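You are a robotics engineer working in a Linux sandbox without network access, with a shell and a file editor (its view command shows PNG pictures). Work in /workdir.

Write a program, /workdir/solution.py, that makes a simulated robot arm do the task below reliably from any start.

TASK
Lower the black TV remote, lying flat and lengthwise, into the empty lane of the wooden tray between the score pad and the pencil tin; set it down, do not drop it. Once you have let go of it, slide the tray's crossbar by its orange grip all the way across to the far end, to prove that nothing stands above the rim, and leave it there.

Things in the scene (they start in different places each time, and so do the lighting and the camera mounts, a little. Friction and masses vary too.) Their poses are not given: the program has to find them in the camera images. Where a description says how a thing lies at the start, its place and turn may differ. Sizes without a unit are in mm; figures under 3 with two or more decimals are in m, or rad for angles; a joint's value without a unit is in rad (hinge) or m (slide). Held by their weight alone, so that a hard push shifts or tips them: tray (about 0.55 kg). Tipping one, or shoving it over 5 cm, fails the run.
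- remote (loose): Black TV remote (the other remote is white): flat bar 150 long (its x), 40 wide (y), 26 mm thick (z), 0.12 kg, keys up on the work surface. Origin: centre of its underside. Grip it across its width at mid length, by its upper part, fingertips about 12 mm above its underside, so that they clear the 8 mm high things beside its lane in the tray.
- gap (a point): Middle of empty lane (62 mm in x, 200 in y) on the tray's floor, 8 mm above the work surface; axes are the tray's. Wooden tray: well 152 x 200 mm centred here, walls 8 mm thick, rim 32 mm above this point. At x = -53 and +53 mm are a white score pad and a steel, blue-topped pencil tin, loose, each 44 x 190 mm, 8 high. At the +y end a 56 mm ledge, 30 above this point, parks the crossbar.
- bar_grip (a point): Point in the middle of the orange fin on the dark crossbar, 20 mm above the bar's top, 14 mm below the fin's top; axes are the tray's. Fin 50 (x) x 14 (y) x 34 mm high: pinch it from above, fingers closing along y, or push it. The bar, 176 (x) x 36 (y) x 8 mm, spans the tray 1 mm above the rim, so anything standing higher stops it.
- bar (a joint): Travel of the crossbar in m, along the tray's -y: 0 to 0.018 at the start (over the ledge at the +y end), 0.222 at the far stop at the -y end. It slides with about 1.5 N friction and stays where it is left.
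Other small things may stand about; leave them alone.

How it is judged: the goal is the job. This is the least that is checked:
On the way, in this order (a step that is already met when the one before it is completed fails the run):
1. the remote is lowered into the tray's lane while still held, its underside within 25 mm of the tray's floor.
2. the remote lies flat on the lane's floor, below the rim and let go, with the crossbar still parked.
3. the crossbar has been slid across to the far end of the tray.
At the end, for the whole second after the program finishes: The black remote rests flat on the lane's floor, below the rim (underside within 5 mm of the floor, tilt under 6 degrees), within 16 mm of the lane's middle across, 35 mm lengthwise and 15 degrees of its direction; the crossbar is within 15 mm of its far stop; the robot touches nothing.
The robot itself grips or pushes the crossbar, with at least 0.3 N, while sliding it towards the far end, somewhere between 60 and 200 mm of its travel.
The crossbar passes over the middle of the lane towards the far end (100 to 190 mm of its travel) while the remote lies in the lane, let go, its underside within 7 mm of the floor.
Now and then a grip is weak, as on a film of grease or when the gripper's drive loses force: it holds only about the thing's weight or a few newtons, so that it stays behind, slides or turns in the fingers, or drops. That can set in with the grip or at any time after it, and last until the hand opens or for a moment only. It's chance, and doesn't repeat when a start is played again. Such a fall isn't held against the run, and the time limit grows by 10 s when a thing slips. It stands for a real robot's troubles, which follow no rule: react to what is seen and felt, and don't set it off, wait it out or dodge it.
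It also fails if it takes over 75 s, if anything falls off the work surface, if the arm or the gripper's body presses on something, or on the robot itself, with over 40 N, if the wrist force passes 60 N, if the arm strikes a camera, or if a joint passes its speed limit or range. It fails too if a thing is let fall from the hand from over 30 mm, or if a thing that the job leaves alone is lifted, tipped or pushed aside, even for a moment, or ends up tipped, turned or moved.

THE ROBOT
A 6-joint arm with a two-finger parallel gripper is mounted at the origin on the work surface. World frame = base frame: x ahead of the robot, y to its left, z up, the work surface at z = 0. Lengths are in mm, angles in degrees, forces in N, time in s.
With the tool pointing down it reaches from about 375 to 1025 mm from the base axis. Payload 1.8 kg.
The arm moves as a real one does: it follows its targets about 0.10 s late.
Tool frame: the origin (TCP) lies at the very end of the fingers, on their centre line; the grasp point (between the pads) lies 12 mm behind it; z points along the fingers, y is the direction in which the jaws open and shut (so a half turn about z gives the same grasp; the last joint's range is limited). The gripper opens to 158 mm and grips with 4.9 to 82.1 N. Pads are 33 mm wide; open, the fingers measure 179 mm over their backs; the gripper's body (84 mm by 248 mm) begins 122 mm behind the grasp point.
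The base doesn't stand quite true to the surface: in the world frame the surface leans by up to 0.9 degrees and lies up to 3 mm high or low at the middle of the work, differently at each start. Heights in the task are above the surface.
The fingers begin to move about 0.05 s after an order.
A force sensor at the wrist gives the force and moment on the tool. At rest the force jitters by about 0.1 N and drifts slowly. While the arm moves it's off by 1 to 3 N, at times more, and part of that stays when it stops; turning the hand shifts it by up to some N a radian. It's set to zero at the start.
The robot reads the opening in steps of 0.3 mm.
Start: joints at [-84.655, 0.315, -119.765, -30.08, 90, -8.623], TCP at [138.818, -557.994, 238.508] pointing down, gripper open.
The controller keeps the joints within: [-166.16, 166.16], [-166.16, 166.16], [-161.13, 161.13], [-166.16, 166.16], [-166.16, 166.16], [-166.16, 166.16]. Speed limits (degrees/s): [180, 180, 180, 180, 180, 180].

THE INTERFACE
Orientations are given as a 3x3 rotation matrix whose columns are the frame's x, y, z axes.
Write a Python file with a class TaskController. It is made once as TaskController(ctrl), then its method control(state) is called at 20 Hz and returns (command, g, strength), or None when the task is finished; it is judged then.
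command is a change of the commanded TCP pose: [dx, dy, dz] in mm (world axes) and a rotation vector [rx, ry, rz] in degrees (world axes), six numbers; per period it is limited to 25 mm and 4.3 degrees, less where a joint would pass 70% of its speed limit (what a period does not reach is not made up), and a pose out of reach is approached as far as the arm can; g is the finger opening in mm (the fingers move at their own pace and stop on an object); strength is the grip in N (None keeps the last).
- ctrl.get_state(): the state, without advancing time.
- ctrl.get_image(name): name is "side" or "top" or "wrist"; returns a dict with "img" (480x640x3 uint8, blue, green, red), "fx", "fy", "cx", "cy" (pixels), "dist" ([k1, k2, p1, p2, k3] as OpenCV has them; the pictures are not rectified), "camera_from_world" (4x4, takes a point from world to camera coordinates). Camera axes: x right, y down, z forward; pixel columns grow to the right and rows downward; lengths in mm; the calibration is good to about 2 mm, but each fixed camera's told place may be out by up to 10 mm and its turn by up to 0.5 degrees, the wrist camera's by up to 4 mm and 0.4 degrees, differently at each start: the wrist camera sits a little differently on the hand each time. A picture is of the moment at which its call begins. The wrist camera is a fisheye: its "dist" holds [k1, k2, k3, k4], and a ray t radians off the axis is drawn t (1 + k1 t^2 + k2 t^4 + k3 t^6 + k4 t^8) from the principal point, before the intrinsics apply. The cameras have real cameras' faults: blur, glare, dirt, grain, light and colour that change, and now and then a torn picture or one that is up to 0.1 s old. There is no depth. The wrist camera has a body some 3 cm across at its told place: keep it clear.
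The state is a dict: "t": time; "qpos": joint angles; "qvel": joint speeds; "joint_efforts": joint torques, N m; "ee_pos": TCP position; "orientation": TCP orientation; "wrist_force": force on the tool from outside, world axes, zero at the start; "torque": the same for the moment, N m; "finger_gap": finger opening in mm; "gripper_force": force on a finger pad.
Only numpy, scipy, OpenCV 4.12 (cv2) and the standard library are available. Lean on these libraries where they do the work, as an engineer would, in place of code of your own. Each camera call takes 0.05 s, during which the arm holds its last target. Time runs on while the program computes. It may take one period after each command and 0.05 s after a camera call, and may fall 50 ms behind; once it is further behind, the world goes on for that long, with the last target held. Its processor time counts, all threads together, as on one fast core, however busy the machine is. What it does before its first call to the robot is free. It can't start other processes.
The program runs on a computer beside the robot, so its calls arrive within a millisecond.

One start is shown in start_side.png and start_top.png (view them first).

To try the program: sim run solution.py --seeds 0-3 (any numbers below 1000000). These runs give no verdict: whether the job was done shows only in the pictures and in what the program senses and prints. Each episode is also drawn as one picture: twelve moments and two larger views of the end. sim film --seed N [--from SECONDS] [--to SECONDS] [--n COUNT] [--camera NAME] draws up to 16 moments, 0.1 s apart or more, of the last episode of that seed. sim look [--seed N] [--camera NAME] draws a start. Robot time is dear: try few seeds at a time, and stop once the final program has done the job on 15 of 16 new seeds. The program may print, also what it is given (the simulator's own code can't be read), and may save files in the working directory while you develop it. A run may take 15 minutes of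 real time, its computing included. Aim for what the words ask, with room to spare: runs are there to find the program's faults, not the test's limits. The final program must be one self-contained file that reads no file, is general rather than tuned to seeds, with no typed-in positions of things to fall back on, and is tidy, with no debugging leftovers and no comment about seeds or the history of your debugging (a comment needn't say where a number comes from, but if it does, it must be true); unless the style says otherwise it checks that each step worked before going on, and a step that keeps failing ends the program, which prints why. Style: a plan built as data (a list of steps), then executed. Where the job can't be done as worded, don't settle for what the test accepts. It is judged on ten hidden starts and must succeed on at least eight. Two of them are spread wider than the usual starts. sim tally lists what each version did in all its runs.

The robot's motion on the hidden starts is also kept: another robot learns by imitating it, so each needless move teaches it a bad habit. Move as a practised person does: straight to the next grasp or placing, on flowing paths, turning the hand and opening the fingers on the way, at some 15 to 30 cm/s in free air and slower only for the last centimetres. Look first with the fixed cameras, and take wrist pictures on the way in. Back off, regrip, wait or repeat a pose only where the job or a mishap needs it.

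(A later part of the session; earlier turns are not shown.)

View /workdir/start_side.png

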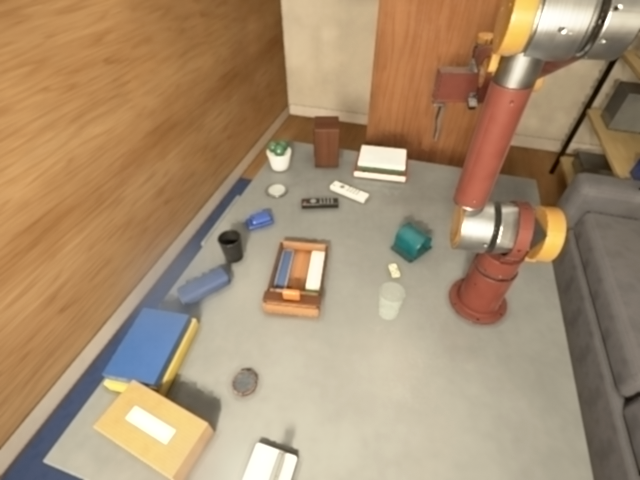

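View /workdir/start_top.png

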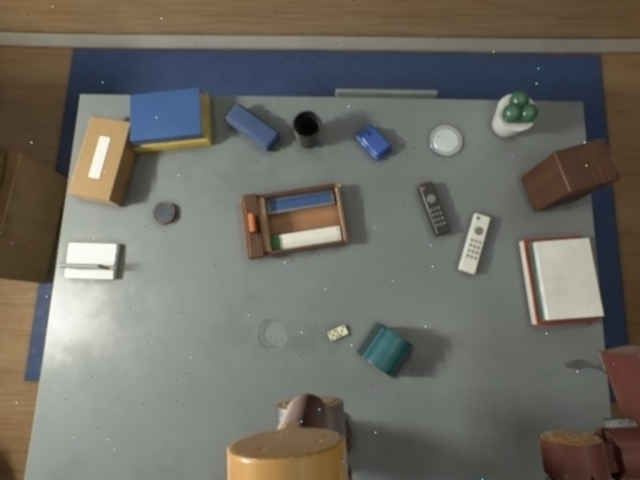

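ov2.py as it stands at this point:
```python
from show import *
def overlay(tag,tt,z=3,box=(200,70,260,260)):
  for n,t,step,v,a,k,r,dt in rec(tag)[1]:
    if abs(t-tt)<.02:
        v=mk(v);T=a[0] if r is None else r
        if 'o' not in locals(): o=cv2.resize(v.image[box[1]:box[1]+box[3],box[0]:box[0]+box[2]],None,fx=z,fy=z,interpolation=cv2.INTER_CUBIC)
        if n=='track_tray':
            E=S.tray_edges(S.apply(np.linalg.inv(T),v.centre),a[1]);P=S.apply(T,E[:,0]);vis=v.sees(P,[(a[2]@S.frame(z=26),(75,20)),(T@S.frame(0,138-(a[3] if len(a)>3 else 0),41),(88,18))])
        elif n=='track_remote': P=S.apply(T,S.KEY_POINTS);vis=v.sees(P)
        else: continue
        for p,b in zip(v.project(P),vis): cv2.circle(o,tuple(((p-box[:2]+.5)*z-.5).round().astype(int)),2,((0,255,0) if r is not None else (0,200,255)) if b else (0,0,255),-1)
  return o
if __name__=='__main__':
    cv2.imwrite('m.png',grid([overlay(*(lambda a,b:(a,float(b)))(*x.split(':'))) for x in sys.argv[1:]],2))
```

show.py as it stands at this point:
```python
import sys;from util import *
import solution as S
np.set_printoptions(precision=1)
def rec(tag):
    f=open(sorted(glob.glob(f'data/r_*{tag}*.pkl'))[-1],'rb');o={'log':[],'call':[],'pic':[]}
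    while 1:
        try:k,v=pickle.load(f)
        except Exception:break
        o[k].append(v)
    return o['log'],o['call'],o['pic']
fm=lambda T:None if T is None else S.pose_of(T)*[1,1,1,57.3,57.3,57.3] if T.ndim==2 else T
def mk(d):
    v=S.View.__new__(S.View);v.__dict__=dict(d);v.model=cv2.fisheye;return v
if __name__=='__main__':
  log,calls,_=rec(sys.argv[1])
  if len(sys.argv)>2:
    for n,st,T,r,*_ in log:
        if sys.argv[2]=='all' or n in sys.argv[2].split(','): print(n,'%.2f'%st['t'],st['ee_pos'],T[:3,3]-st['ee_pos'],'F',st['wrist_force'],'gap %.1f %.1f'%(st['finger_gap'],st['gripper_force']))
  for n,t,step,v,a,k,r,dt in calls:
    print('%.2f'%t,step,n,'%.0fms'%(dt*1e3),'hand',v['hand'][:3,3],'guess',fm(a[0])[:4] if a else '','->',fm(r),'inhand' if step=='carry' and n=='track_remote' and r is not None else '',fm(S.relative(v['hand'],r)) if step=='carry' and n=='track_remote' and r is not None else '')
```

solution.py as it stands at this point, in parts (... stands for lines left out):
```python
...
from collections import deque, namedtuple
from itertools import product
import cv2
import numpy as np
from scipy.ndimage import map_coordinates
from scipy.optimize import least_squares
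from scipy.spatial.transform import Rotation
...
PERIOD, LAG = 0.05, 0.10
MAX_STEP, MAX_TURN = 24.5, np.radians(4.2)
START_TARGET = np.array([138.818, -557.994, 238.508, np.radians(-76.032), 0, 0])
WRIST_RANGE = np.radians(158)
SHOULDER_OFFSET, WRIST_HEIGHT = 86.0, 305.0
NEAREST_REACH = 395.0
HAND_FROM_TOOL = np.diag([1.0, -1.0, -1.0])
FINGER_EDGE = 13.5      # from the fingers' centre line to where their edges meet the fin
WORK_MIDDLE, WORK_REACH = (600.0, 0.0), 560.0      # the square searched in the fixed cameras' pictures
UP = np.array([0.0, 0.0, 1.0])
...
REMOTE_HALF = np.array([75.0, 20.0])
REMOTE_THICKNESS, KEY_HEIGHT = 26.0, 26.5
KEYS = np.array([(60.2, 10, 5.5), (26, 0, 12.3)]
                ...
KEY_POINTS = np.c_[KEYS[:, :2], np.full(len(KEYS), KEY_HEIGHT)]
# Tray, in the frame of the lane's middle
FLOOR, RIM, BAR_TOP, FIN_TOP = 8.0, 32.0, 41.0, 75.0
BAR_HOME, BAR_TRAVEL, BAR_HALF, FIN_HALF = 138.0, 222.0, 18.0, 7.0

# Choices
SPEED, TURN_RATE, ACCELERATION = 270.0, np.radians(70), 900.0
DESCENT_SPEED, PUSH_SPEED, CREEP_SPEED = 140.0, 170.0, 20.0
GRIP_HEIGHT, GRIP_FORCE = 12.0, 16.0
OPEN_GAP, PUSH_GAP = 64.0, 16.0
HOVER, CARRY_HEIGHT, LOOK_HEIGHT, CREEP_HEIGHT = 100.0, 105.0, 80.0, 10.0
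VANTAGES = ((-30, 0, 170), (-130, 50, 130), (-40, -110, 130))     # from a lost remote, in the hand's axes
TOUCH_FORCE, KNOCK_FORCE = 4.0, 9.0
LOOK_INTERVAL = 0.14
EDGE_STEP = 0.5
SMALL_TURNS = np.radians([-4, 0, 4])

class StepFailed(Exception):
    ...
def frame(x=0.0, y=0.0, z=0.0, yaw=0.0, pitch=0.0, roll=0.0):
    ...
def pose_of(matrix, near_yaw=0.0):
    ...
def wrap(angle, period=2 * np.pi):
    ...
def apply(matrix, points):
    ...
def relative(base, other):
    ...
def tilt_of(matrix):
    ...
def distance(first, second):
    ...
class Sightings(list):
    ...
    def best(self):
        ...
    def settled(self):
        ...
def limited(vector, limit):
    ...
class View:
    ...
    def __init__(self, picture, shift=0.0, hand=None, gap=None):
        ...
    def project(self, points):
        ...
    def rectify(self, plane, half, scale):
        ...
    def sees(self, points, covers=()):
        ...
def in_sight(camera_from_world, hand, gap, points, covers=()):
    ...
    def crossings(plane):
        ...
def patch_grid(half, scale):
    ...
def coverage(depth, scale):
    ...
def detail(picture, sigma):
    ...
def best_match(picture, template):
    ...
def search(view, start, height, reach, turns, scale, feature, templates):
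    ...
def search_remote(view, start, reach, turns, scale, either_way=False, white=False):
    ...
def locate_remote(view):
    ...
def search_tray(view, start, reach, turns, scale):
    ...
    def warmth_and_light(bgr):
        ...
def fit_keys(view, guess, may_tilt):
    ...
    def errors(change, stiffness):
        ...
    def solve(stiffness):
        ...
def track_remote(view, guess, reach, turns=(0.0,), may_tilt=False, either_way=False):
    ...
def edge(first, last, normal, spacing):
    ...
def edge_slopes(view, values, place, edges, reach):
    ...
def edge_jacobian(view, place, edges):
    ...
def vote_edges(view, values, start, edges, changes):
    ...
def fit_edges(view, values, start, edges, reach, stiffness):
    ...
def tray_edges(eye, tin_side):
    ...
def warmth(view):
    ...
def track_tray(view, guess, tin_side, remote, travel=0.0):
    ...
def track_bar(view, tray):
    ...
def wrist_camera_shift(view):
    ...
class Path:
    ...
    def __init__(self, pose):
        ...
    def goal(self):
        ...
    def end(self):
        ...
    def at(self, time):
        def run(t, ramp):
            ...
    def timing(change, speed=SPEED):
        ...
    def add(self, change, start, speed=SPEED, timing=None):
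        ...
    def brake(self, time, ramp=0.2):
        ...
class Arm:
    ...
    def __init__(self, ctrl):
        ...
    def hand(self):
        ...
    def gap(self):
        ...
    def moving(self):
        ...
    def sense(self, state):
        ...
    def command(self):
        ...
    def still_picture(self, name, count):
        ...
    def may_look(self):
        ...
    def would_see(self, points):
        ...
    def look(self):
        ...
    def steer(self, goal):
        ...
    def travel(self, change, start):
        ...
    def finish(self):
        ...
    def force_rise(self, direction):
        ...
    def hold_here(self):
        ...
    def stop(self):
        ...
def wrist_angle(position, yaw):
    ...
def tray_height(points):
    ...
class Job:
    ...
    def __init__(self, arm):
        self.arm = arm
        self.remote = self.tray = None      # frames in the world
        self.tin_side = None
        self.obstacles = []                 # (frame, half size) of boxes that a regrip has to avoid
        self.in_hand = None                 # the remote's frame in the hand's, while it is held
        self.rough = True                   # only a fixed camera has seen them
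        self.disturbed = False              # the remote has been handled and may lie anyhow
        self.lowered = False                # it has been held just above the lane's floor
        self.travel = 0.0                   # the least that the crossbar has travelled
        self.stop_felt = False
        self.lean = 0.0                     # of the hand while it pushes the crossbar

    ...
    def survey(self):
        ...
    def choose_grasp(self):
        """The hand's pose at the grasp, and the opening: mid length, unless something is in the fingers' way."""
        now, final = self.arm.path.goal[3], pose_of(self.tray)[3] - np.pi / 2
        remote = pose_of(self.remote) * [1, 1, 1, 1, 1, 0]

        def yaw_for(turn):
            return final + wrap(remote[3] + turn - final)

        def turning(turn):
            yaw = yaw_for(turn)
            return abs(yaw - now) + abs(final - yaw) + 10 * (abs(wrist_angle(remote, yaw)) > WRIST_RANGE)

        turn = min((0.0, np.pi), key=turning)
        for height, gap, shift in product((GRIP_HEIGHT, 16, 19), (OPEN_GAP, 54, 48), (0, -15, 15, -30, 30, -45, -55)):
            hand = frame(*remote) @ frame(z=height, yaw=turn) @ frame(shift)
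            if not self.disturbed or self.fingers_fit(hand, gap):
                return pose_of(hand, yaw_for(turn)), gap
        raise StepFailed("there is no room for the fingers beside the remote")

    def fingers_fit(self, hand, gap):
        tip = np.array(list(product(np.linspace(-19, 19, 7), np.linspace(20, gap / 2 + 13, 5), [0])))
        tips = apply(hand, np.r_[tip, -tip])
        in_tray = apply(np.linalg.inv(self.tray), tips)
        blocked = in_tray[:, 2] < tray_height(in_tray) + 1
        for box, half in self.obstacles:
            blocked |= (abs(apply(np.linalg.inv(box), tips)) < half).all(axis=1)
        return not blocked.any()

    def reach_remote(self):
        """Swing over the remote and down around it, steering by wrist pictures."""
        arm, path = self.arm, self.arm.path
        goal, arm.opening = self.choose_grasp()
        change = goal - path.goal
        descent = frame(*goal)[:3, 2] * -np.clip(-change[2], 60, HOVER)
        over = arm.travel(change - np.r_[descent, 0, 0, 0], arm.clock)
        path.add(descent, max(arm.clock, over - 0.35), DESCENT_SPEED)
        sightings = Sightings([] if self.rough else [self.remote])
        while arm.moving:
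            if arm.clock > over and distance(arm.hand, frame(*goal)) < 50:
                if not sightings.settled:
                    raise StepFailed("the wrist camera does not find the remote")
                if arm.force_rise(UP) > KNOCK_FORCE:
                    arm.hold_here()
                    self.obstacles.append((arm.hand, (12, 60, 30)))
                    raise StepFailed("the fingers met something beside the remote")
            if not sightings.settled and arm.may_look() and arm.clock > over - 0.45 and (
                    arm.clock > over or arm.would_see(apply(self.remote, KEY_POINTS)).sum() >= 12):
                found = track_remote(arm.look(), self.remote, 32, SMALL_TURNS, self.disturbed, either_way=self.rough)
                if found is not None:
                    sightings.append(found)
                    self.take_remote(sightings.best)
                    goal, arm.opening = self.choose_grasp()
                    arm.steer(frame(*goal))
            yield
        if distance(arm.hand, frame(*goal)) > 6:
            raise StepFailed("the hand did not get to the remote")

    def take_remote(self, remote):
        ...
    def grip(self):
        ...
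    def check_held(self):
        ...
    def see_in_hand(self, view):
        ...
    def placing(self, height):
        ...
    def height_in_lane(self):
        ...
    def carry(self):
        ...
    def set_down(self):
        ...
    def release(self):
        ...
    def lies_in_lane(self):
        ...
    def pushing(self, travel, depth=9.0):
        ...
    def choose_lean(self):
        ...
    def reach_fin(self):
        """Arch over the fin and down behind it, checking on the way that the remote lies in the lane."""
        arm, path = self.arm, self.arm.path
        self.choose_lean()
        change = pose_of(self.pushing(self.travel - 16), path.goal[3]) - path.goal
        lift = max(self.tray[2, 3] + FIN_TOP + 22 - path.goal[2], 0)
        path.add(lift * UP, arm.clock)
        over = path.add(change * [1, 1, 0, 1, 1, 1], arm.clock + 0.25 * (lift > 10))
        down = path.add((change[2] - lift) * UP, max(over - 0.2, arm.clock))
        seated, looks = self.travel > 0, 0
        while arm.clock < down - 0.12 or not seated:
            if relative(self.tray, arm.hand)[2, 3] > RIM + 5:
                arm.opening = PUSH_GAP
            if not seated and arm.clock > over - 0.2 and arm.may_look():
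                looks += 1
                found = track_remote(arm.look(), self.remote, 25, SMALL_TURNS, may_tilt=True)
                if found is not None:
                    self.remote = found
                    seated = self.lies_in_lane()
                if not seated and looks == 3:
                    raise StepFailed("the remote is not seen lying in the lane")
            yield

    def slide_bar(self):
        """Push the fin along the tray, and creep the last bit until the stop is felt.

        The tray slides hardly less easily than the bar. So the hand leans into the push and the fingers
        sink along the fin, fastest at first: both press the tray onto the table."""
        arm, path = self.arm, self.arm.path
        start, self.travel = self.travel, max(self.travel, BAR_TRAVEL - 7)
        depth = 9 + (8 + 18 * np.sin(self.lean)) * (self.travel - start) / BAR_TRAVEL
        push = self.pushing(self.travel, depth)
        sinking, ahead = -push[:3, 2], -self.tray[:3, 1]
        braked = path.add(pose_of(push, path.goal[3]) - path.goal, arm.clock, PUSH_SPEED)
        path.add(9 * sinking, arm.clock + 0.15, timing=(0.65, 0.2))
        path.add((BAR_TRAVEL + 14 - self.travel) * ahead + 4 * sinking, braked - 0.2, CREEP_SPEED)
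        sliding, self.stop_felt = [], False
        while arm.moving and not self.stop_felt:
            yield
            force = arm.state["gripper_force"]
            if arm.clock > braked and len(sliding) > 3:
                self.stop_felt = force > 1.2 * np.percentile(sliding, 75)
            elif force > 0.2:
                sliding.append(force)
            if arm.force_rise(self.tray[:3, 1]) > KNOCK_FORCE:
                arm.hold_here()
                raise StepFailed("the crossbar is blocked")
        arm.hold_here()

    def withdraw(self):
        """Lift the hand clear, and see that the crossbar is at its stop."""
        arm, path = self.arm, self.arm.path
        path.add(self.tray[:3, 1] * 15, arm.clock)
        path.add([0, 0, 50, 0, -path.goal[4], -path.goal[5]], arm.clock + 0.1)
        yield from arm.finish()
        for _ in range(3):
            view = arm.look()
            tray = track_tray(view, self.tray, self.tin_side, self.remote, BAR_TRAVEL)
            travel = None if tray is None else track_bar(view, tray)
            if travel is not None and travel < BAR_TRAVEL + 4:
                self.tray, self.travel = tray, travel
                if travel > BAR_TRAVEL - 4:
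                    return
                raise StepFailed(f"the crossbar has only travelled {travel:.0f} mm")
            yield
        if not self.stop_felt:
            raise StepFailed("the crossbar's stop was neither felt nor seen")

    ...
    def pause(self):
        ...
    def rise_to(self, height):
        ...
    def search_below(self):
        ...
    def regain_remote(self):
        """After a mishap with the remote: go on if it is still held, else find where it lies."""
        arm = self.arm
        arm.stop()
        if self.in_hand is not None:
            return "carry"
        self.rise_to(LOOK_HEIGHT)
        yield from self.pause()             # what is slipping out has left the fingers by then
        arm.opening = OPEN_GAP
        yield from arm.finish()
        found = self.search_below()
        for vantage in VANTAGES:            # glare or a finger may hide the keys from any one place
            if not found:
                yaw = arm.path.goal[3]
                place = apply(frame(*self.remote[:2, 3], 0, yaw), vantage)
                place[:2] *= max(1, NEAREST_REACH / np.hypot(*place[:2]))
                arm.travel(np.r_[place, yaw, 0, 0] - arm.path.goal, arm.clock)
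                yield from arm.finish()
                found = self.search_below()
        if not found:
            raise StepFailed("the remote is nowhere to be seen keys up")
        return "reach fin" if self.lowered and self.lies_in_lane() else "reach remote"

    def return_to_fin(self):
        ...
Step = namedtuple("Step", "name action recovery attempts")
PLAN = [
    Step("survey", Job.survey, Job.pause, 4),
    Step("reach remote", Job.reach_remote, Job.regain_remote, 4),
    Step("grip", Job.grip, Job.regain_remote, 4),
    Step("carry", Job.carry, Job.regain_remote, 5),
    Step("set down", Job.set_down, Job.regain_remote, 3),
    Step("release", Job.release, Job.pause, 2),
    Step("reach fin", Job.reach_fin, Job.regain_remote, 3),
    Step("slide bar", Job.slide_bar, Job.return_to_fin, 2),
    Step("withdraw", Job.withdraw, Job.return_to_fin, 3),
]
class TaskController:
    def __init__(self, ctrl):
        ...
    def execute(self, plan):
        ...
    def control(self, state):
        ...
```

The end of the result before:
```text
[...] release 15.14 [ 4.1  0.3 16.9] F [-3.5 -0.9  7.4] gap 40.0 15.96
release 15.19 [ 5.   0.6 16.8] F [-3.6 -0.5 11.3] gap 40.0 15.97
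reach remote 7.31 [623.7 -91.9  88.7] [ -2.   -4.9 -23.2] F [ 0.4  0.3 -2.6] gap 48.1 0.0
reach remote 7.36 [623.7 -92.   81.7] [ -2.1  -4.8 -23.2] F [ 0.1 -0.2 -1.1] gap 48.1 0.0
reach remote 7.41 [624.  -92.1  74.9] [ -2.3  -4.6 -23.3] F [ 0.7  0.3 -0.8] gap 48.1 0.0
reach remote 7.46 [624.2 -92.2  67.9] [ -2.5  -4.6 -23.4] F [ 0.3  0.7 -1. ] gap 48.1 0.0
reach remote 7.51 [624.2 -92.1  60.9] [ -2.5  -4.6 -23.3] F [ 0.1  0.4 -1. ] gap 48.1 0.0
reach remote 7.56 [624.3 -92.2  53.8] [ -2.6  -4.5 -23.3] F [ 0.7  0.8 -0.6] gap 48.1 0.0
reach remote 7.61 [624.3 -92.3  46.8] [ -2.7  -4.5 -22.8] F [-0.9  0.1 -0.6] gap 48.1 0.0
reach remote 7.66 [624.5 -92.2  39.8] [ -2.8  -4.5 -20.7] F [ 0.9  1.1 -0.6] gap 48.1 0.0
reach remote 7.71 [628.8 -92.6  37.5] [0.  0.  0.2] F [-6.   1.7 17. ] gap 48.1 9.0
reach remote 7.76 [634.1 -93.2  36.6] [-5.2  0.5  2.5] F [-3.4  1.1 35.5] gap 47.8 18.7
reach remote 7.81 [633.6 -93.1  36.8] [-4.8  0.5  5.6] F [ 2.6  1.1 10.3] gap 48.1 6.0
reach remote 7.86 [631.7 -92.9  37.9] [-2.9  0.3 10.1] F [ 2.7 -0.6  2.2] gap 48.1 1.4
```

```bash
cd /workdir; python3 ov2.py 28783:6.85 28783:9.18 28783:11.38 25929:$(python3 show.py 25929 | grep "carry track_tray" | tail -1| cut -d' ' -f1)
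```

View /workdir/m.png

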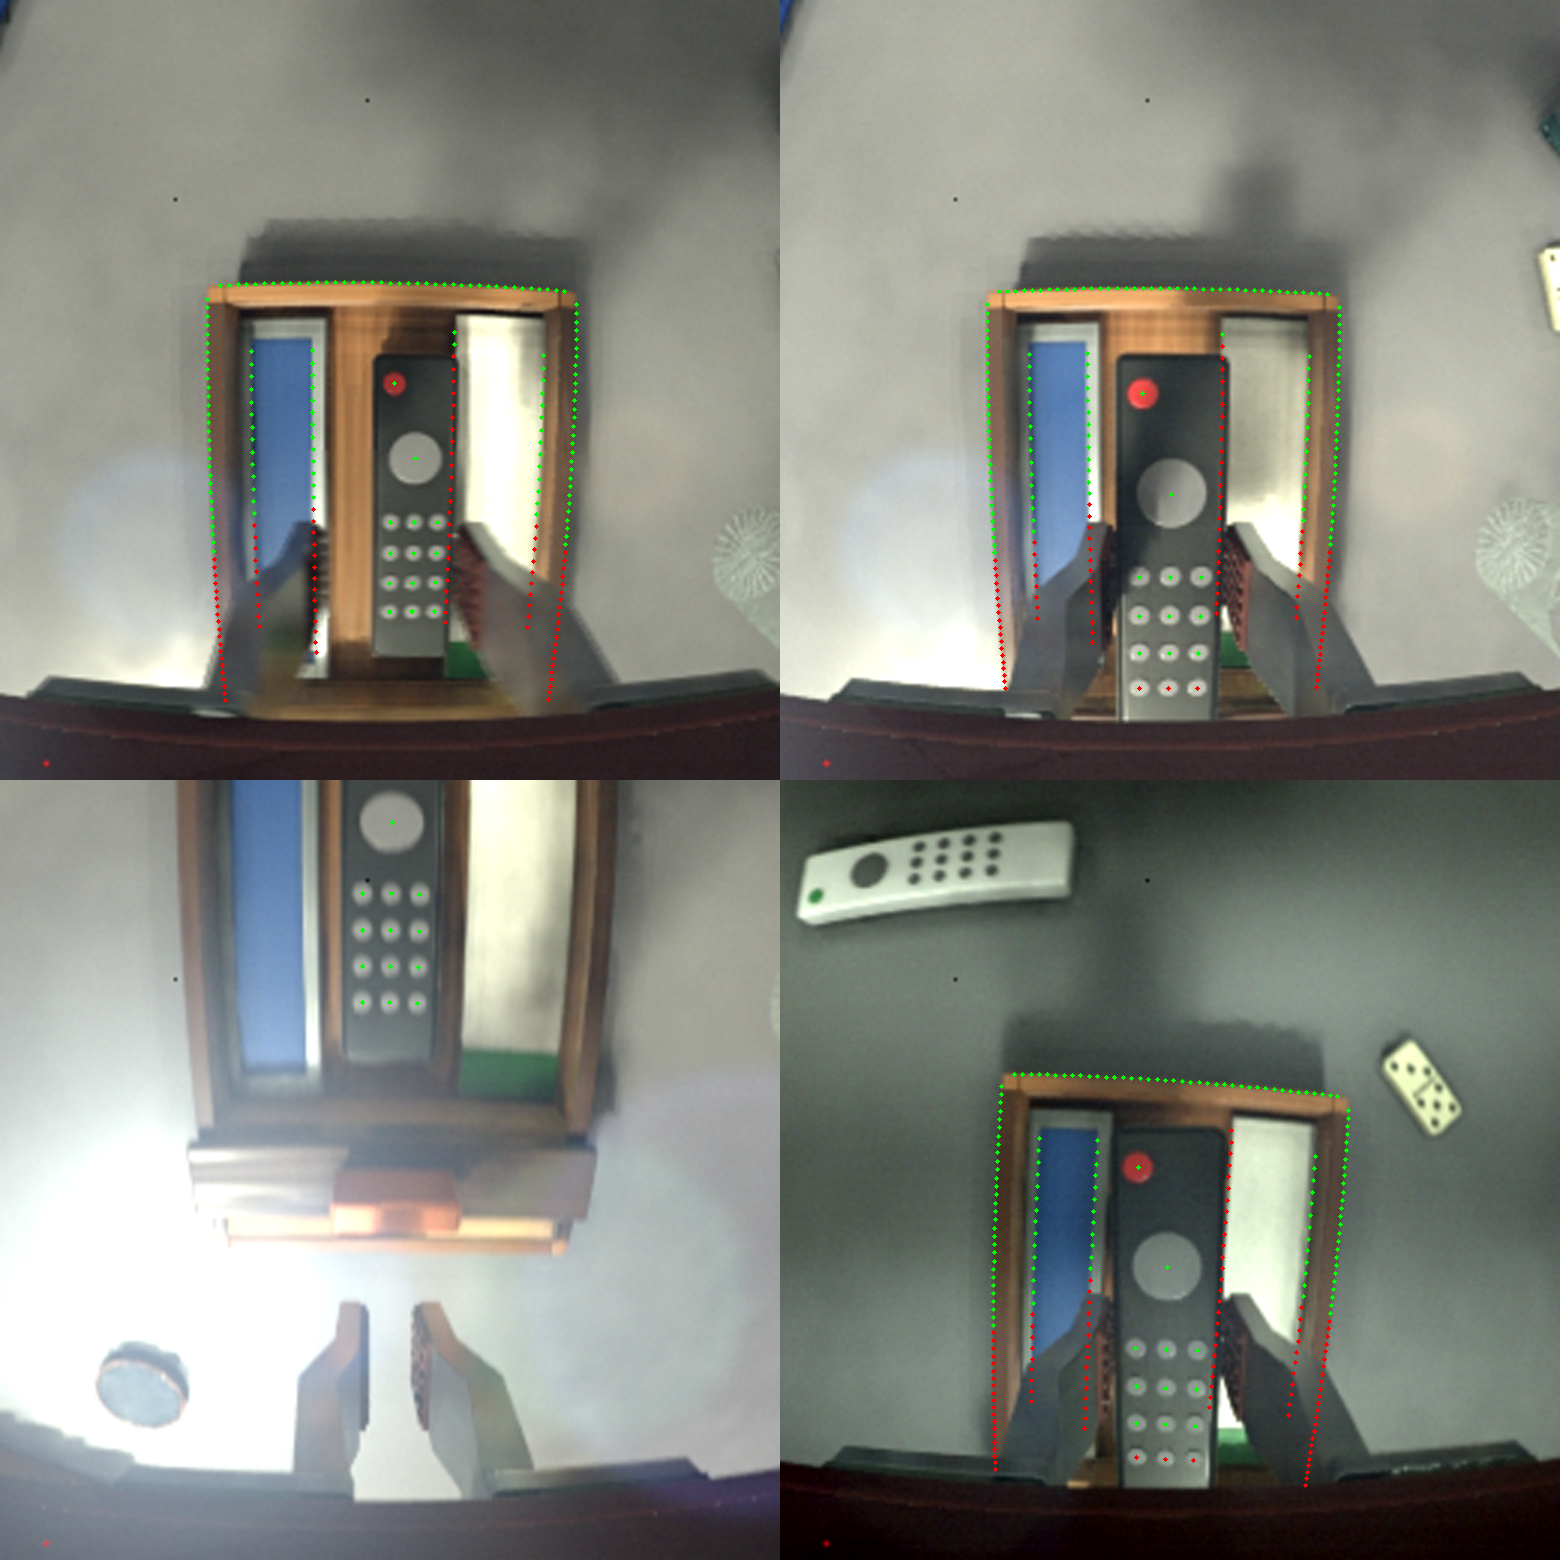

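```bash
cd /workdir; python3 - <<'E'
s=open('solution.py').read()
def between(a,b,new):
    global s
    i=s.index(a);j=s.index(b,i) if b else len(s);s=s[:i]+new+s[j:]
def rep(a,b):
    global s
    assert a in s,a;s=s.replace(a,b)
between("        for height, gap, shift in product(","                return pose_of(hand, yaw_for","""        for (height, gap, margin), shift in product(GRIPS, GRIP_SHIFTS):
            hand = frame(*remote) @ frame(z=height, yaw=turn) @ frame(shift)
            if not self.disturbed or self.fingers_fit(hand, gap, margin):
""")
rep("def fingers_fit(self, hand, gap):\n        tip = np.array(list(product(np.linspace(-19, 19, 7), np.linspace(20, gap / 2 + 13, 5), [0])))",
"def fingers_fit(self, hand, gap, margin):\n        along, across = 16.5 + margin, gap / 2 + 10.5 + margin\n        tip = np.array(list(product(np.linspace(-along, along, 9), np.linspace(20, across, 7), [0])))")
rep("GRIP_HEIGHT, GRIP_FORCE = 12.0, 16.0\nOPEN_GAP, PUSH_GAP = 64.0, 16.0\n","""GRIP_FORCE, OPEN_GAP, PUSH_GAP = 16.0, 64.0, 16.0
# Grips, best first: (fingertips over the underside, opening, room around the fingers); places along the remote
GRIPS = ((12, OPEN_GAP, 7), (12, 56, 6), (12, 54, 3), (16, 52, 3), (19, 50, 1))
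GRIP_SHIFTS = (0, -15, 15, -30, 30, -45, 45, -55, 55)
""")
rep("""        sightings = Sightings([] if self.rough else [self.remote])
""","""        seen_at_rest = not self.rough
        sightings = Sightings([self.remote] if seen_at_rest else [])
""")
rep("""                if not sightings.settled:
                    raise StepFailed("the wrist camera does not find""","""                if not (sightings.settled or seen_at_rest and len(sightings) == 1):
                    raise StepFailed("the wrist camera does not find""")
rep("""                    raise StepFailed("the fingers met something beside the remote")
            if not sightings""","""                    raise StepFailed("the fingers met something beside the remote")
            elif not sightings""")
rep("        seated, looks = self.travel > 0, 0\n        while arm.clock < down - 0.12 or not seated:","        looks = 0\n        while arm.clock < down - 0.12 or not self.seated:")
rep("if not seated and arm","if not self.seated and arm");rep("                    seated = self.lies","                    self.seated = self.lies");rep("if not seated and looks","if not self.seated and looks")
rep("""        return "reach fin" if self.lowered and self.lies_in_lane() else""","""        self.seated = self.lowered and self.lies_in_lane()
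        return "reach fin" if self.seated else""")
rep("        self.travel = 0.0       ","        self.seated = False                 # it has been seen lying in the lane\n        self.travel = 0.0       ")
rep("(8 + 18 * np.sin(self.lean))","(3 + 30 * np.sin(self.lean))");rep("+ 4 * sinking, braked","+ 8 * sinking, braked")
rep("travel > BAR_TRAVEL - 4","travel > BAR_TRAVEL - 5")
open('solution.py','w').write(s)
E
sed -n '/^class Path/,$p' solution.py
```

```text
class Path:
    """The hand's wanted pose over time: a sum of smooth strokes that may overlap."""

    def __init__(self, pose):
        self.base, self.strokes = np.array(pose, float), []

    @property
    def goal(self):
        return self.base + sum(stroke[0] for stroke in self.strokes)

    @property
    def end(self):
        return max((start + cruise + ramp for _, start, cruise, ramp in self.strokes), default=0.0)

    def at(self, time):
        def run(t, ramp):
            rising = np.clip(t, 0, ramp)
            return rising / 2 - ramp / (2 * np.pi) * np.sin(np.pi * rising / ramp) + max(t - ramp, 0)

        return self.base + sum(change * (run(time - start, ramp) - run(time - start - cruise, ramp)) / cruise
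                               for change, start, cruise, ramp in self.strokes)

    @staticmethod
    def timing(change, speed=SPEED):
        """Time from the start until braking begins, and the time that braking takes."""
        length = max(np.linalg.norm(change[:3]), np.linalg.norm(change[3:]) * speed / TURN_RATE)
        ramp = max(0.15, min(np.sqrt(np.pi * length / 2 / ACCELERATION), np.pi * speed / 2 / ACCELERATION))
        return max(length / speed, ramp), ramp

    def add(self, change, start, speed=SPEED, timing=None):
        """Add a stroke; returns the time at which it ends."""
        change = np.r_[change, np.zeros(6 - len(change))]
        cruise, ramp = timing or self.timing(change, speed)
        self.strokes.append((change, start, cruise, ramp))
        return start + cruise + ramp

    def brake(self, time, ramp=0.2):
        """Drop what is planned and come to rest."""
        change = (self.at(time + 0.01) - self.at(time - 0.01)) / 0.02 * ramp
        self.base = self.at(time) - change / 2
        self.strokes = [(change, time - ramp, ramp, ramp)]


class Arm:
    """Follows a Path and keeps what the robot senses. Its generators yield once a period."""

    def __init__(self, ctrl):
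        self.ctrl, self.state = ctrl, ctrl.get_state()
        self.path, self.target = Path(START_TARGET), frame(*START_TARGET)
        self.opening = self.state["finger_gap"]
        self.camera_shift = np.zeros(3)
        self.camera_from_hand = None
        self.clock = 0.0
        self.looked = -np.inf
        self.forces = deque(maxlen=11)

    @property
    def hand(self):
        result = np.eye(4)
        result[:3, :3] = self.state["orientation"] @ HAND_FROM_TOOL
        result[:3, 3] = self.state["ee_pos"]
        return result

    @property
    def gap(self):
        return self.state["finger_gap"]

    @property
    def moving(self):
        return self.clock < self.path.end + LAG

    def sense(self, state):
        self.state = state
        self.clock += PERIOD
        self.forces.append(np.array(state["wrist_force"]))

    def command(self):
        wanted = frame(*self.path.at(self.clock + PERIOD))
        step = limited(wanted[:3, 3] - self.target[:3, 3], MAX_STEP)
        turn = limited(Rotation.from_matrix(wanted[:3, :3] @ self.target[:3, :3].T).as_rotvec(), MAX_TURN)
        self.target[:3, 3] += step
        self.target[:3, :3] = Rotation.from_rotvec(turn).as_matrix() @ self.target[:3, :3]
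        return np.r_[step, np.degrees(turn)], self.opening, GRIP_FORCE

    def still_picture(self, name, count):
        """Median of a few pictures, which drops grain and a torn one."""
        pictures = [self.ctrl.get_image(name) for _ in range(count)]
        return dict(pictures[-1], img=np.sort([p["img"] for p in pictures], axis=0)[count // 2])

    def may_look(self):
        return self.clock - self.looked > LOOK_INTERVAL

    def would_see(self, points):
        hand = self.hand
        return in_sight(self.camera_from_hand @ np.linalg.inv(hand), hand, self.gap, points)

    def look(self):
        """A wrist picture, with the hand's frame that belongs to its told place."""
        self.looked = self.clock
        picture = self.ctrl.get_image("wrist")
        hand = np.linalg.solve(picture["camera_from_world"], self.camera_from_hand)
        return View(picture, self.camera_shift, hand, self.gap)

    def steer(self, goal):
        """Bend the path so that it ends at this frame."""
        old = self.path.goal
        self.path.add(pose_of(goal, old[3]) - old, self.clock, 120.0)

    def travel(self, change, start):
        """A stroke across the table, bowed outwards if it would pass too near the base."""
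        origin = self.path.goal[:2]
        cruise, ramp = self.path.timing(change)
        line = origin + np.linspace(0, 1, 11)[:, None] * change[:2]
        radii = np.linalg.norm(line, axis=1)
        lacking = min(NEAREST_REACH, radii[0], radii[-1]) - radii.min()
        if lacking > 1:
            bow, quarter = line[5] / radii[5] * 1.3 * lacking, (cruise + ramp) / 4
            self.path.add(bow, start, timing=(quarter, quarter))
            self.path.add(-bow, start + 2 * quarter, timing=(quarter, quarter))
        return self.path.add(change, start)

    def finish(self):
        """Let a move in free air end. If the controller has cut it short, start afresh from where the hand is."""
        while self.moving:
            yield
        error = relative(self.target, self.hand)
        if np.linalg.norm(error[:3, 3]) > 10 or Rotation.from_matrix(error[:3, :3]).magnitude() > 0.05:
            self.target = self.hand
            self.path = Path(pose_of(self.target, self.path.goal[3]))

    def force_rise(self, direction):
        """How far the force along direction has risen over the last moments."""
        along = np.array(self.forces) @ direction
        return along[-1] - np.median(along)

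    def hold_here(self):
        self.path = Path(np.r_[self.state["ee_pos"], self.path.at(self.clock)[3:]])

    def stop(self):
        """Brake smoothly, but at once when going down."""
        if self.target[2, 3] < self.state["ee_pos"][2] - 8:
            self.hold_here()
        else:
            self.path.brake(self.clock)


def wrist_angle(position, yaw):
    """The last joint's angle with the hand pointing down."""
    return np.arctan2(position[1], position[0]) - np.arcsin(SHOULDER_OFFSET / np.hypot(*position[:2])) - yaw


def tray_height(points):
    """Height of the tray and what is on it, below points given in its frame."""
    x, y = abs(points[:, 0]), points[:, 1]
    return np.select([(x < 25) & (y > 113) & (y < 145), (x < 88) & (y > 102) & (y < 156),
                      (x < 31) & (abs(y) < 100), (x < 76) & (abs(y) < 100), (x < 84) & (y > -108) & (y < 164)],
                     [FIN_TOP, BAR_TOP, 0, 8, RIM], -FLOOR)


# ---------------------------------------------------------------- the job

class Job:
    """The steps of the job: generators that raise StepFailed when their check does not pass.

    A recovery is a generator too; it returns the name of the step at which to go on."""

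    def __init__(self, arm):
        self.arm = arm
        self.remote = self.tray = None      # frames in the world
        self.tin_side = None
        self.obstacles = []                 # (frame, half size) of boxes that a regrip has to avoid
        self.in_hand = None                 # the remote's frame in the hand's, while it is held
        self.rough = True                   # only a fixed camera has seen them
        self.disturbed = False              # the remote has been handled and may lie anyhow
        self.lowered = False                # it has been held just above the lane's floor
        self.seated = False                 # it has been seen lying in the lane
        self.travel = 0.0                   # the least that the crossbar has travelled
        self.stop_felt = False
        self.lean = 0.0                     # of the hand while it pushes the crossbar

    # -- finding and gripping the remote

    def survey(self):
        """Find the tray and the remote with the fixed cameras, and true up the wrist camera."""
        arm = self.arm
        wrist = View(arm.still_picture("wrist", 3), 0.0, arm.hand, arm.gap)
        arm.camera_from_hand = wrist.from_world @ arm.hand
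        arm.camera_shift = wrist_camera_shift(wrist)
        for name in ("top", "side"):
            view = View(arm.still_picture(name, 3))
            if self.tray is None:
                score, tray, _ = search_tray(view, frame(*WORK_MIDDLE, FLOOR), WORK_REACH,
                                             np.radians(np.arange(-60, 61, 5)), 6.0)
                if score > 0.5:
                    _, self.tray, self.tin_side = search_tray(view, tray, 12, np.radians(np.arange(-5, 6)), 3.0)
            if self.remote is None:
                self.remote = locate_remote(view)
            if self.tray is not None and self.remote is not None:
                return
        yield
        raise StepFailed("the fixed cameras do not show the " + ("tray" if self.tray is None else "black remote"))

    def choose_grasp(self):
        """The hand's pose at the grasp, and the opening: mid length, unless something is in the fingers' way."""
        now, final = self.arm.path.goal[3], pose_of(self.tray)[3] - np.pi / 2
        remote = pose_of(self.remote) * [1, 1, 1, 1, 1, 0]

        def yaw_for(turn):
            return final + wrap(remote[3] + turn - final)

        def turning(turn):
            yaw = yaw_for(turn)
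            return abs(yaw - now) + abs(final - yaw) + 10 * (abs(wrist_angle(remote, yaw)) > WRIST_RANGE)

        turn = min((0.0, np.pi), key=turning)
        for (height, gap, margin), shift in product(GRIPS, GRIP_SHIFTS):
            hand = frame(*remote) @ frame(z=height, yaw=turn) @ frame(shift)
            if not self.disturbed or self.fingers_fit(hand, gap, margin):
                return pose_of(hand, yaw_for(turn)), gap
        raise StepFailed("there is no room for the fingers beside the remote")

    def fingers_fit(self, hand, gap, margin):
        along, across = 16.5 + margin, gap / 2 + 10.5 + margin
        tip = np.array(list(product(np.linspace(-along, along, 9), np.linspace(20, across, 7), [0])))
        tips = apply(hand, np.r_[tip, -tip])
        in_tray = apply(np.linalg.inv(self.tray), tips)
        blocked = in_tray[:, 2] < tray_height(in_tray) + 1
        for box, half in self.obstacles:
            blocked |= (abs(apply(np.linalg.inv(box), tips)) < half).all(axis=1)
        return not blocked.any()

    def reach_remote(self):
        """Swing over the remote and down around it, steering by wrist pictures."""
        arm, path = self.arm, self.arm.path
        goal, arm.opening = self.choose_grasp()
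        change = goal - path.goal
        descent = frame(*goal)[:3, 2] * -np.clip(-change[2], 60, HOVER)
        over = arm.travel(change - np.r_[descent, 0, 0, 0], arm.clock)
        path.add(descent, max(arm.clock, over - 0.35), DESCENT_SPEED)
        seen_at_rest = not self.rough
        sightings = Sightings([self.remote] if seen_at_rest else [])
        while arm.moving:
            if arm.clock > over and distance(arm.hand, frame(*goal)) < 50:
                if not (sightings.settled or seen_at_rest and len(sightings) == 1):
                    raise StepFailed("the wrist camera does not find the remote")
                if arm.force_rise(UP) > KNOCK_FORCE:
                    arm.hold_here()
                    self.obstacles.append((arm.hand, (12, 60, 30)))
                    raise StepFailed("the fingers met something beside the remote")
            elif not sightings.settled and arm.may_look() and arm.clock > over - 0.45 and (
                    arm.clock > over or arm.would_see(apply(self.remote, KEY_POINTS)).sum() >= 12):
                found = track_remote(arm.look(), self.remote, 32, SMALL_TURNS, self.disturbed, either_way=self.rough)
                if found is not None:
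                    sightings.append(found)
                    self.take_remote(sightings.best)
                    goal, arm.opening = self.choose_grasp()
                    arm.steer(frame(*goal))
            yield
        if distance(arm.hand, frame(*goal)) > 6:
            raise StepFailed("the hand did not get to the remote")

    def take_remote(self, remote):
        """Adopt the wrist camera's estimate. Until the remote is moved, its correction holds for the tray too."""
        if not self.disturbed:
            self.tray[:3, 3] += (remote - self.remote)[:3, 3] * [1, 1, 0.5]
        self.remote, self.rough = remote, False

    def grip(self):
        arm = self.arm
        opened, arm.opening = arm.gap, 0.0
        deadline, before = arm.clock + 1.5, np.inf
        while arm.clock < deadline and not (before - arm.gap < 0.4 and arm.gap < opened - 4):
            before = arm.gap
            yield
        x, _, z, yaw, pitch, _ = pose_of(relative(arm.hand, self.remote))
        self.in_hand = frame(x, 0, z, np.pi * round(yaw / np.pi), pitch)
        self.disturbed = True
        self.check_held()

    def check_held(self):
        if abs(self.arm.gap - 2 * REMOTE_HALF[1]) > 4:
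            self.in_hand = None
            raise StepFailed(f"the remote is not between the fingers (opening {self.arm.gap:.0f} mm)")
        self.remote = self.arm.hand @ self.in_hand

    def see_in_hand(self, view):
        """Update how the remote sits between the fingers; False if the picture does not show it there."""
        for pitch in (0, 0.3, -0.3):
            found = track_remote(view, view.hand @ frame(pitch=pitch) @ self.in_hand, 14, may_tilt=True)
            if found is not None:
                break
        else:
            return False
        x, y, z, yaw, pitch, _ = pose_of(relative(view.hand, found))
        if z < -REMOTE_THICKNESS - 5 or abs(y) > 6:
            return False
        if z < self.in_hand[2, 3] + 4:      # within the camera's error, take it to hang the lower
            z = min(z, self.in_hand[2, 3])
        self.in_hand = frame(x, y, z, yaw, pitch)
        return True

    # -- laying it in the lane

    def placing(self, height):
        """The hand's frame that holds the remote level, at this height over the lane's middle."""
        yaw = -np.pi / 2 if self.in_hand[0, 0] > 0 else np.pi / 2
        return self.tray @ frame(z=height, yaw=yaw) @ np.linalg.inv(self.in_hand)

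    def height_in_lane(self):
        return relative(self.tray, self.remote)[2, 3]

    def carry(self):
        """Lift the remote, take it over the lane and lower it nearly to the floor."""
        arm, path = self.arm, self.arm.path
        change = pose_of(self.placing(CREEP_HEIGHT), pose_of(self.tray)[3] - np.pi / 2) - path.goal
        lift = max(CARRY_HEIGHT - FLOOR - self.height_in_lane(), 0)
        lifted = path.add(lift * UP, arm.clock)
        over = max(arm.travel(change * [1, 1, 0, 1, 1, 1], arm.clock + 0.3), lifted + 0.25)
        down = path.add((change[2] - lift) * UP, over - 0.35, DESCENT_SPEED)
        sightings, seen = Sightings(), False
        while arm.clock < down - 0.25:
            self.check_held()
            sure = sightings.settled and seen
            if arm.clock > over and arm.force_rise(UP) > KNOCK_FORCE:
                arm.hold_here()
                raise StepFailed("the remote met something above the lane")
            if arm.clock > over and not sure and self.height_in_lane() < RIM + 25:
                path.brake(arm.clock)       # the height over the floor is in doubt: creep from here
                return
            if arm.clock > over - 0.3 and not sure and arm.may_look():
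                view = arm.look()
                seen |= self.see_in_hand(view)
                found = track_tray(view, self.tray, self.tin_side, view.hand @ self.in_hand)
                if found is not None:
                    sightings.append(found)
                    self.tray = sightings.best
                arm.steer(self.placing(CREEP_HEIGHT))
            yield

    def set_down(self):
        """Creep down until the floor is felt, or is seen to have pushed the remote up between the fingers."""
        arm = self.arm
        arm.path.add(pose_of(self.placing(-7), arm.path.goal[3]) - arm.path.goal, arm.clock, CREEP_SPEED)
        yield
        while arm.moving:
            self.check_held()
            self.lowered |= self.height_in_lane() < 15
            if arm.force_rise(UP) > (TOUCH_FORCE if self.height_in_lane() < CREEP_HEIGHT else KNOCK_FORCE):
                arm.hold_here()
                if not self.lowered:
                    raise StepFailed("the remote met something above the lane's floor")
                return
            yield
        before = self.in_hand[2, 3]
        if not self.see_in_hand(arm.look()) or self.in_hand[2, 3] < before + 3:
            self.tray[2, 3] += self.height_in_lane()
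            raise StepFailed("the lane's floor was not felt")

    def release(self):
        arm = self.arm
        arm.opening = OPEN_GAP
        deadline = arm.clock + 1.5
        while arm.gap < 2 * REMOTE_HALF[1] + 5:
            if arm.clock > deadline:
                raise StepFailed("the fingers do not open")
            yield
        self.in_hand = None

    def lies_in_lane(self):
        lying = relative(self.tray, self.remote)
        corners = apply(lying, list(product((-75, 75), (-20, 20), [0])))
        return np.all(abs(corners[:, :2]) < (33, 103)) and abs(lying[2, 3]) < 9 and tilt_of(lying) < 0.12

    # -- sliding the crossbar

    def pushing(self, travel, depth=9.0):
        """The hand's frame with the fingers' edges this deep behind the fin, the crossbar being at this travel."""
        fin_edge = self.tray @ frame(0, BAR_HOME - travel + FIN_HALF, FIN_TOP, -np.pi / 2, self.lean)
        return fin_edge @ frame(-FINGER_EDGE, 0, -depth)

    def choose_lean(self):
        """Lean as far as leaves the elbow room all along the push."""
        for self.lean in np.radians([25, 20, 15, 10, 5, 0]):
            wrists = [apply(self.pushing(travel), WRIST_HEIGHT * UP) for travel in np.linspace(0, BAR_TRAVEL, 7)]
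            if min(np.hypot(x, y) for x, y, _ in wrists) > NEAREST_REACH - 20:
                return

    def reach_fin(self):
        """Arch over the fin and down behind it, checking on the way that the remote lies in the lane."""
        arm, path = self.arm, self.arm.path
        self.choose_lean()
        change = pose_of(self.pushing(self.travel - 16), path.goal[3]) - path.goal
        lift = max(self.tray[2, 3] + FIN_TOP + 22 - path.goal[2], 0)
        path.add(lift * UP, arm.clock)
        over = path.add(change * [1, 1, 0, 1, 1, 1], arm.clock + 0.25 * (lift > 10))
        down = path.add((change[2] - lift) * UP, max(over - 0.2, arm.clock))
        looks = 0
        while arm.clock < down - 0.12 or not self.seated:
            if relative(self.tray, arm.hand)[2, 3] > RIM + 5:
                arm.opening = PUSH_GAP
            if not self.seated and arm.clock > over - 0.2 and arm.may_look():
                looks += 1
                found = track_remote(arm.look(), self.remote, 25, SMALL_TURNS, may_tilt=True)
                if found is not None:
                    self.remote = found
                    self.seated = self.lies_in_lane()
                if not self.seated and looks == 3:
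                    raise StepFailed("the remote is not seen lying in the lane")
            yield

    def slide_bar(self):
        """Push the fin along the tray, and creep the last bit until the stop is felt.

        The tray slides hardly less easily than the bar. So the hand leans into the push and the fingers
        sink along the fin, fastest at first: both press the tray onto the table."""
        arm, path = self.arm, self.arm.path
        start, self.travel = self.travel, max(self.travel, BAR_TRAVEL - 7)
        depth = 9 + (3 + 30 * np.sin(self.lean)) * (self.travel - start) / BAR_TRAVEL
        push = self.pushing(self.travel, depth)
        sinking, ahead = -push[:3, 2], -self.tray[:3, 1]
        braked = path.add(pose_of(push, path.goal[3]) - path.goal, arm.clock, PUSH_SPEED)
        path.add(9 * sinking, arm.clock + 0.15, timing=(0.65, 0.2))
        path.add((BAR_TRAVEL + 14 - self.travel) * ahead + 8 * sinking, braked - 0.2, CREEP_SPEED)
        sliding, self.stop_felt = [], False
        while arm.moving and not self.stop_felt:
            yield
            force = arm.state["gripper_force"]
            if arm.clock > braked and len(sliding) > 3:
                self.stop_felt = force > 1.2 * np.percentile(sliding, 75)
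            elif force > 0.2:
                sliding.append(force)
            if arm.force_rise(self.tray[:3, 1]) > KNOCK_FORCE:
                arm.hold_here()
                raise StepFailed("the crossbar is blocked")
        arm.hold_here()

    def withdraw(self):
        """Lift the hand clear, and see that the crossbar is at its stop."""
        arm, path = self.arm, self.arm.path
        path.add(self.tray[:3, 1] * 15, arm.clock)
        path.add([0, 0, 50, 0, -path.goal[4], -path.goal[5]], arm.clock + 0.1)
        yield from arm.finish()
        for _ in range(3):
            view = arm.look()
            tray = track_tray(view, self.tray, self.tin_side, self.remote, BAR_TRAVEL)
            travel = None if tray is None else track_bar(view, tray)
            if travel is not None and travel < BAR_TRAVEL + 4:
                self.tray, self.travel = tray, travel
                if travel > BAR_TRAVEL - 5:
                    return
                raise StepFailed(f"the crossbar has only travelled {travel:.0f} mm")
            yield
        if not self.stop_felt:
            raise StepFailed("the crossbar's stop was neither felt nor seen")

    # -- recoveries

    def pause(self):
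        for _ in range(4):
            yield

    def rise_to(self, height):
        arm = self.arm
        arm.path.add(max(self.tray[2, 3] - FLOOR + height - arm.path.goal[2], 0) * UP, arm.clock)

    def search_below(self):
        """Look all round the remote's last known place for it, lying on the table or on something."""
        view = self.arm.look()
        table, turns = self.tray[2, 3] - FLOOR, np.radians(np.arange(0, 180, 6))
        for height in (0, 16, 32, 48):
            score, found = search_remote(view, frame(*self.remote[:2, 3], table + height), 130, turns, 2.2, True)
            for _ in range(2):
                if score > 0.35 and found is not None:
                    found = track_remote(view, found, 6, SMALL_TURNS, may_tilt=True)
            if score > 0.35 and found is not None:
                break
        else:
            return False
        moved = distance(found, self.remote) > 40
        self.take_remote(found)
        if moved:
            tray = track_tray(view, self.tray, self.tin_side, found)
            self.tray = self.tray if tray is None else tray
            score, white = search_remote(view, frame(*found[:2, 3], table), 140, turns, 2.2, True, white=True)
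            if score > 0.5:
                self.obstacles.append((white, (*REMOTE_HALF + 3, REMOTE_THICKNESS + 3)))
        return True

    def regain_remote(self):
        """After a mishap with the remote: go on if it is still held, else find where it lies."""
        arm = self.arm
        arm.stop()
        if self.in_hand is not None:
            return "carry"
        self.rise_to(LOOK_HEIGHT)
        yield from self.pause()             # what is slipping out has left the fingers by then
        arm.opening = OPEN_GAP
        yield from arm.finish()
        found = self.search_below()
        for vantage in VANTAGES:            # glare or a finger may hide the keys from any one place
            if not found:
                yaw = arm.path.goal[3]
                place = apply(frame(*self.remote[:2, 3], 0, yaw), vantage)
                place[:2] *= max(1, NEAREST_REACH / np.hypot(*place[:2]))
                arm.travel(np.r_[place, yaw, 0, 0] - arm.path.goal, arm.clock)
                yield from arm.finish()
                found = self.search_below()
        if not found:
            raise StepFailed("the remote is nowhere to be seen keys up")
        self.seated = self.lowered and self.lies_in_lane()
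        return "reach fin" if self.seated else "reach remote"

    def return_to_fin(self):
        self.arm.stop()
        self.rise_to(FLOOR + FIN_TOP + 20)
        yield from self.arm.finish()
        return "reach fin"


Step = namedtuple("Step", "name action recovery attempts")

PLAN = [
    Step("survey", Job.survey, Job.pause, 4),
    Step("reach remote", Job.reach_remote, Job.regain_remote, 4),
    Step("grip", Job.grip, Job.regain_remote, 4),
    Step("carry", Job.carry, Job.regain_remote, 5),
    Step("set down", Job.set_down, Job.regain_remote, 3),
    Step("release", Job.release, Job.pause, 2),
    Step("reach fin", Job.reach_fin, Job.regain_remote, 3),
    Step("slide bar", Job.slide_bar, Job.return_to_fin, 2),
    Step("withdraw", Job.withdraw, Job.return_to_fin, 3),
]


class TaskController:
    def __init__(self, ctrl):
        self.arm = Arm(ctrl)
        self.job = Job(self.arm)
        self.run = self.execute(PLAN)

    def execute(self, plan):
        """Run the steps in turn; after a failed one, recover and resume where it says."""
        names = [step.name for step in plan]
        failures = dict.fromkeys(names, 0)
        index = 0
        while index < len(plan):
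            step = self.step = plan[index]
            try:
                yield from step.action(self.job)
                index += 1
            except StepFailed as failure:
                print(f"{self.arm.state['t']:.1f} s, {step.name}: {failure}")
                failures[step.name] += 1
                try:
                    if failures[step.name] >= step.attempts:
                        raise StepFailed(f"'{step.name}' failed {step.attempts} times")
                    resume = yield from step.recovery(self.job)
                except StepFailed as reason:
                    print(f"Giving up: {reason}")
                    return
                index = names.index(resume or step.name)
        print("Done.")

    def control(self, state):
        self.arm.sense(state)
        try:
            next(self.run)
        except StopIteration:
            return None
        return self.arm.command()
```

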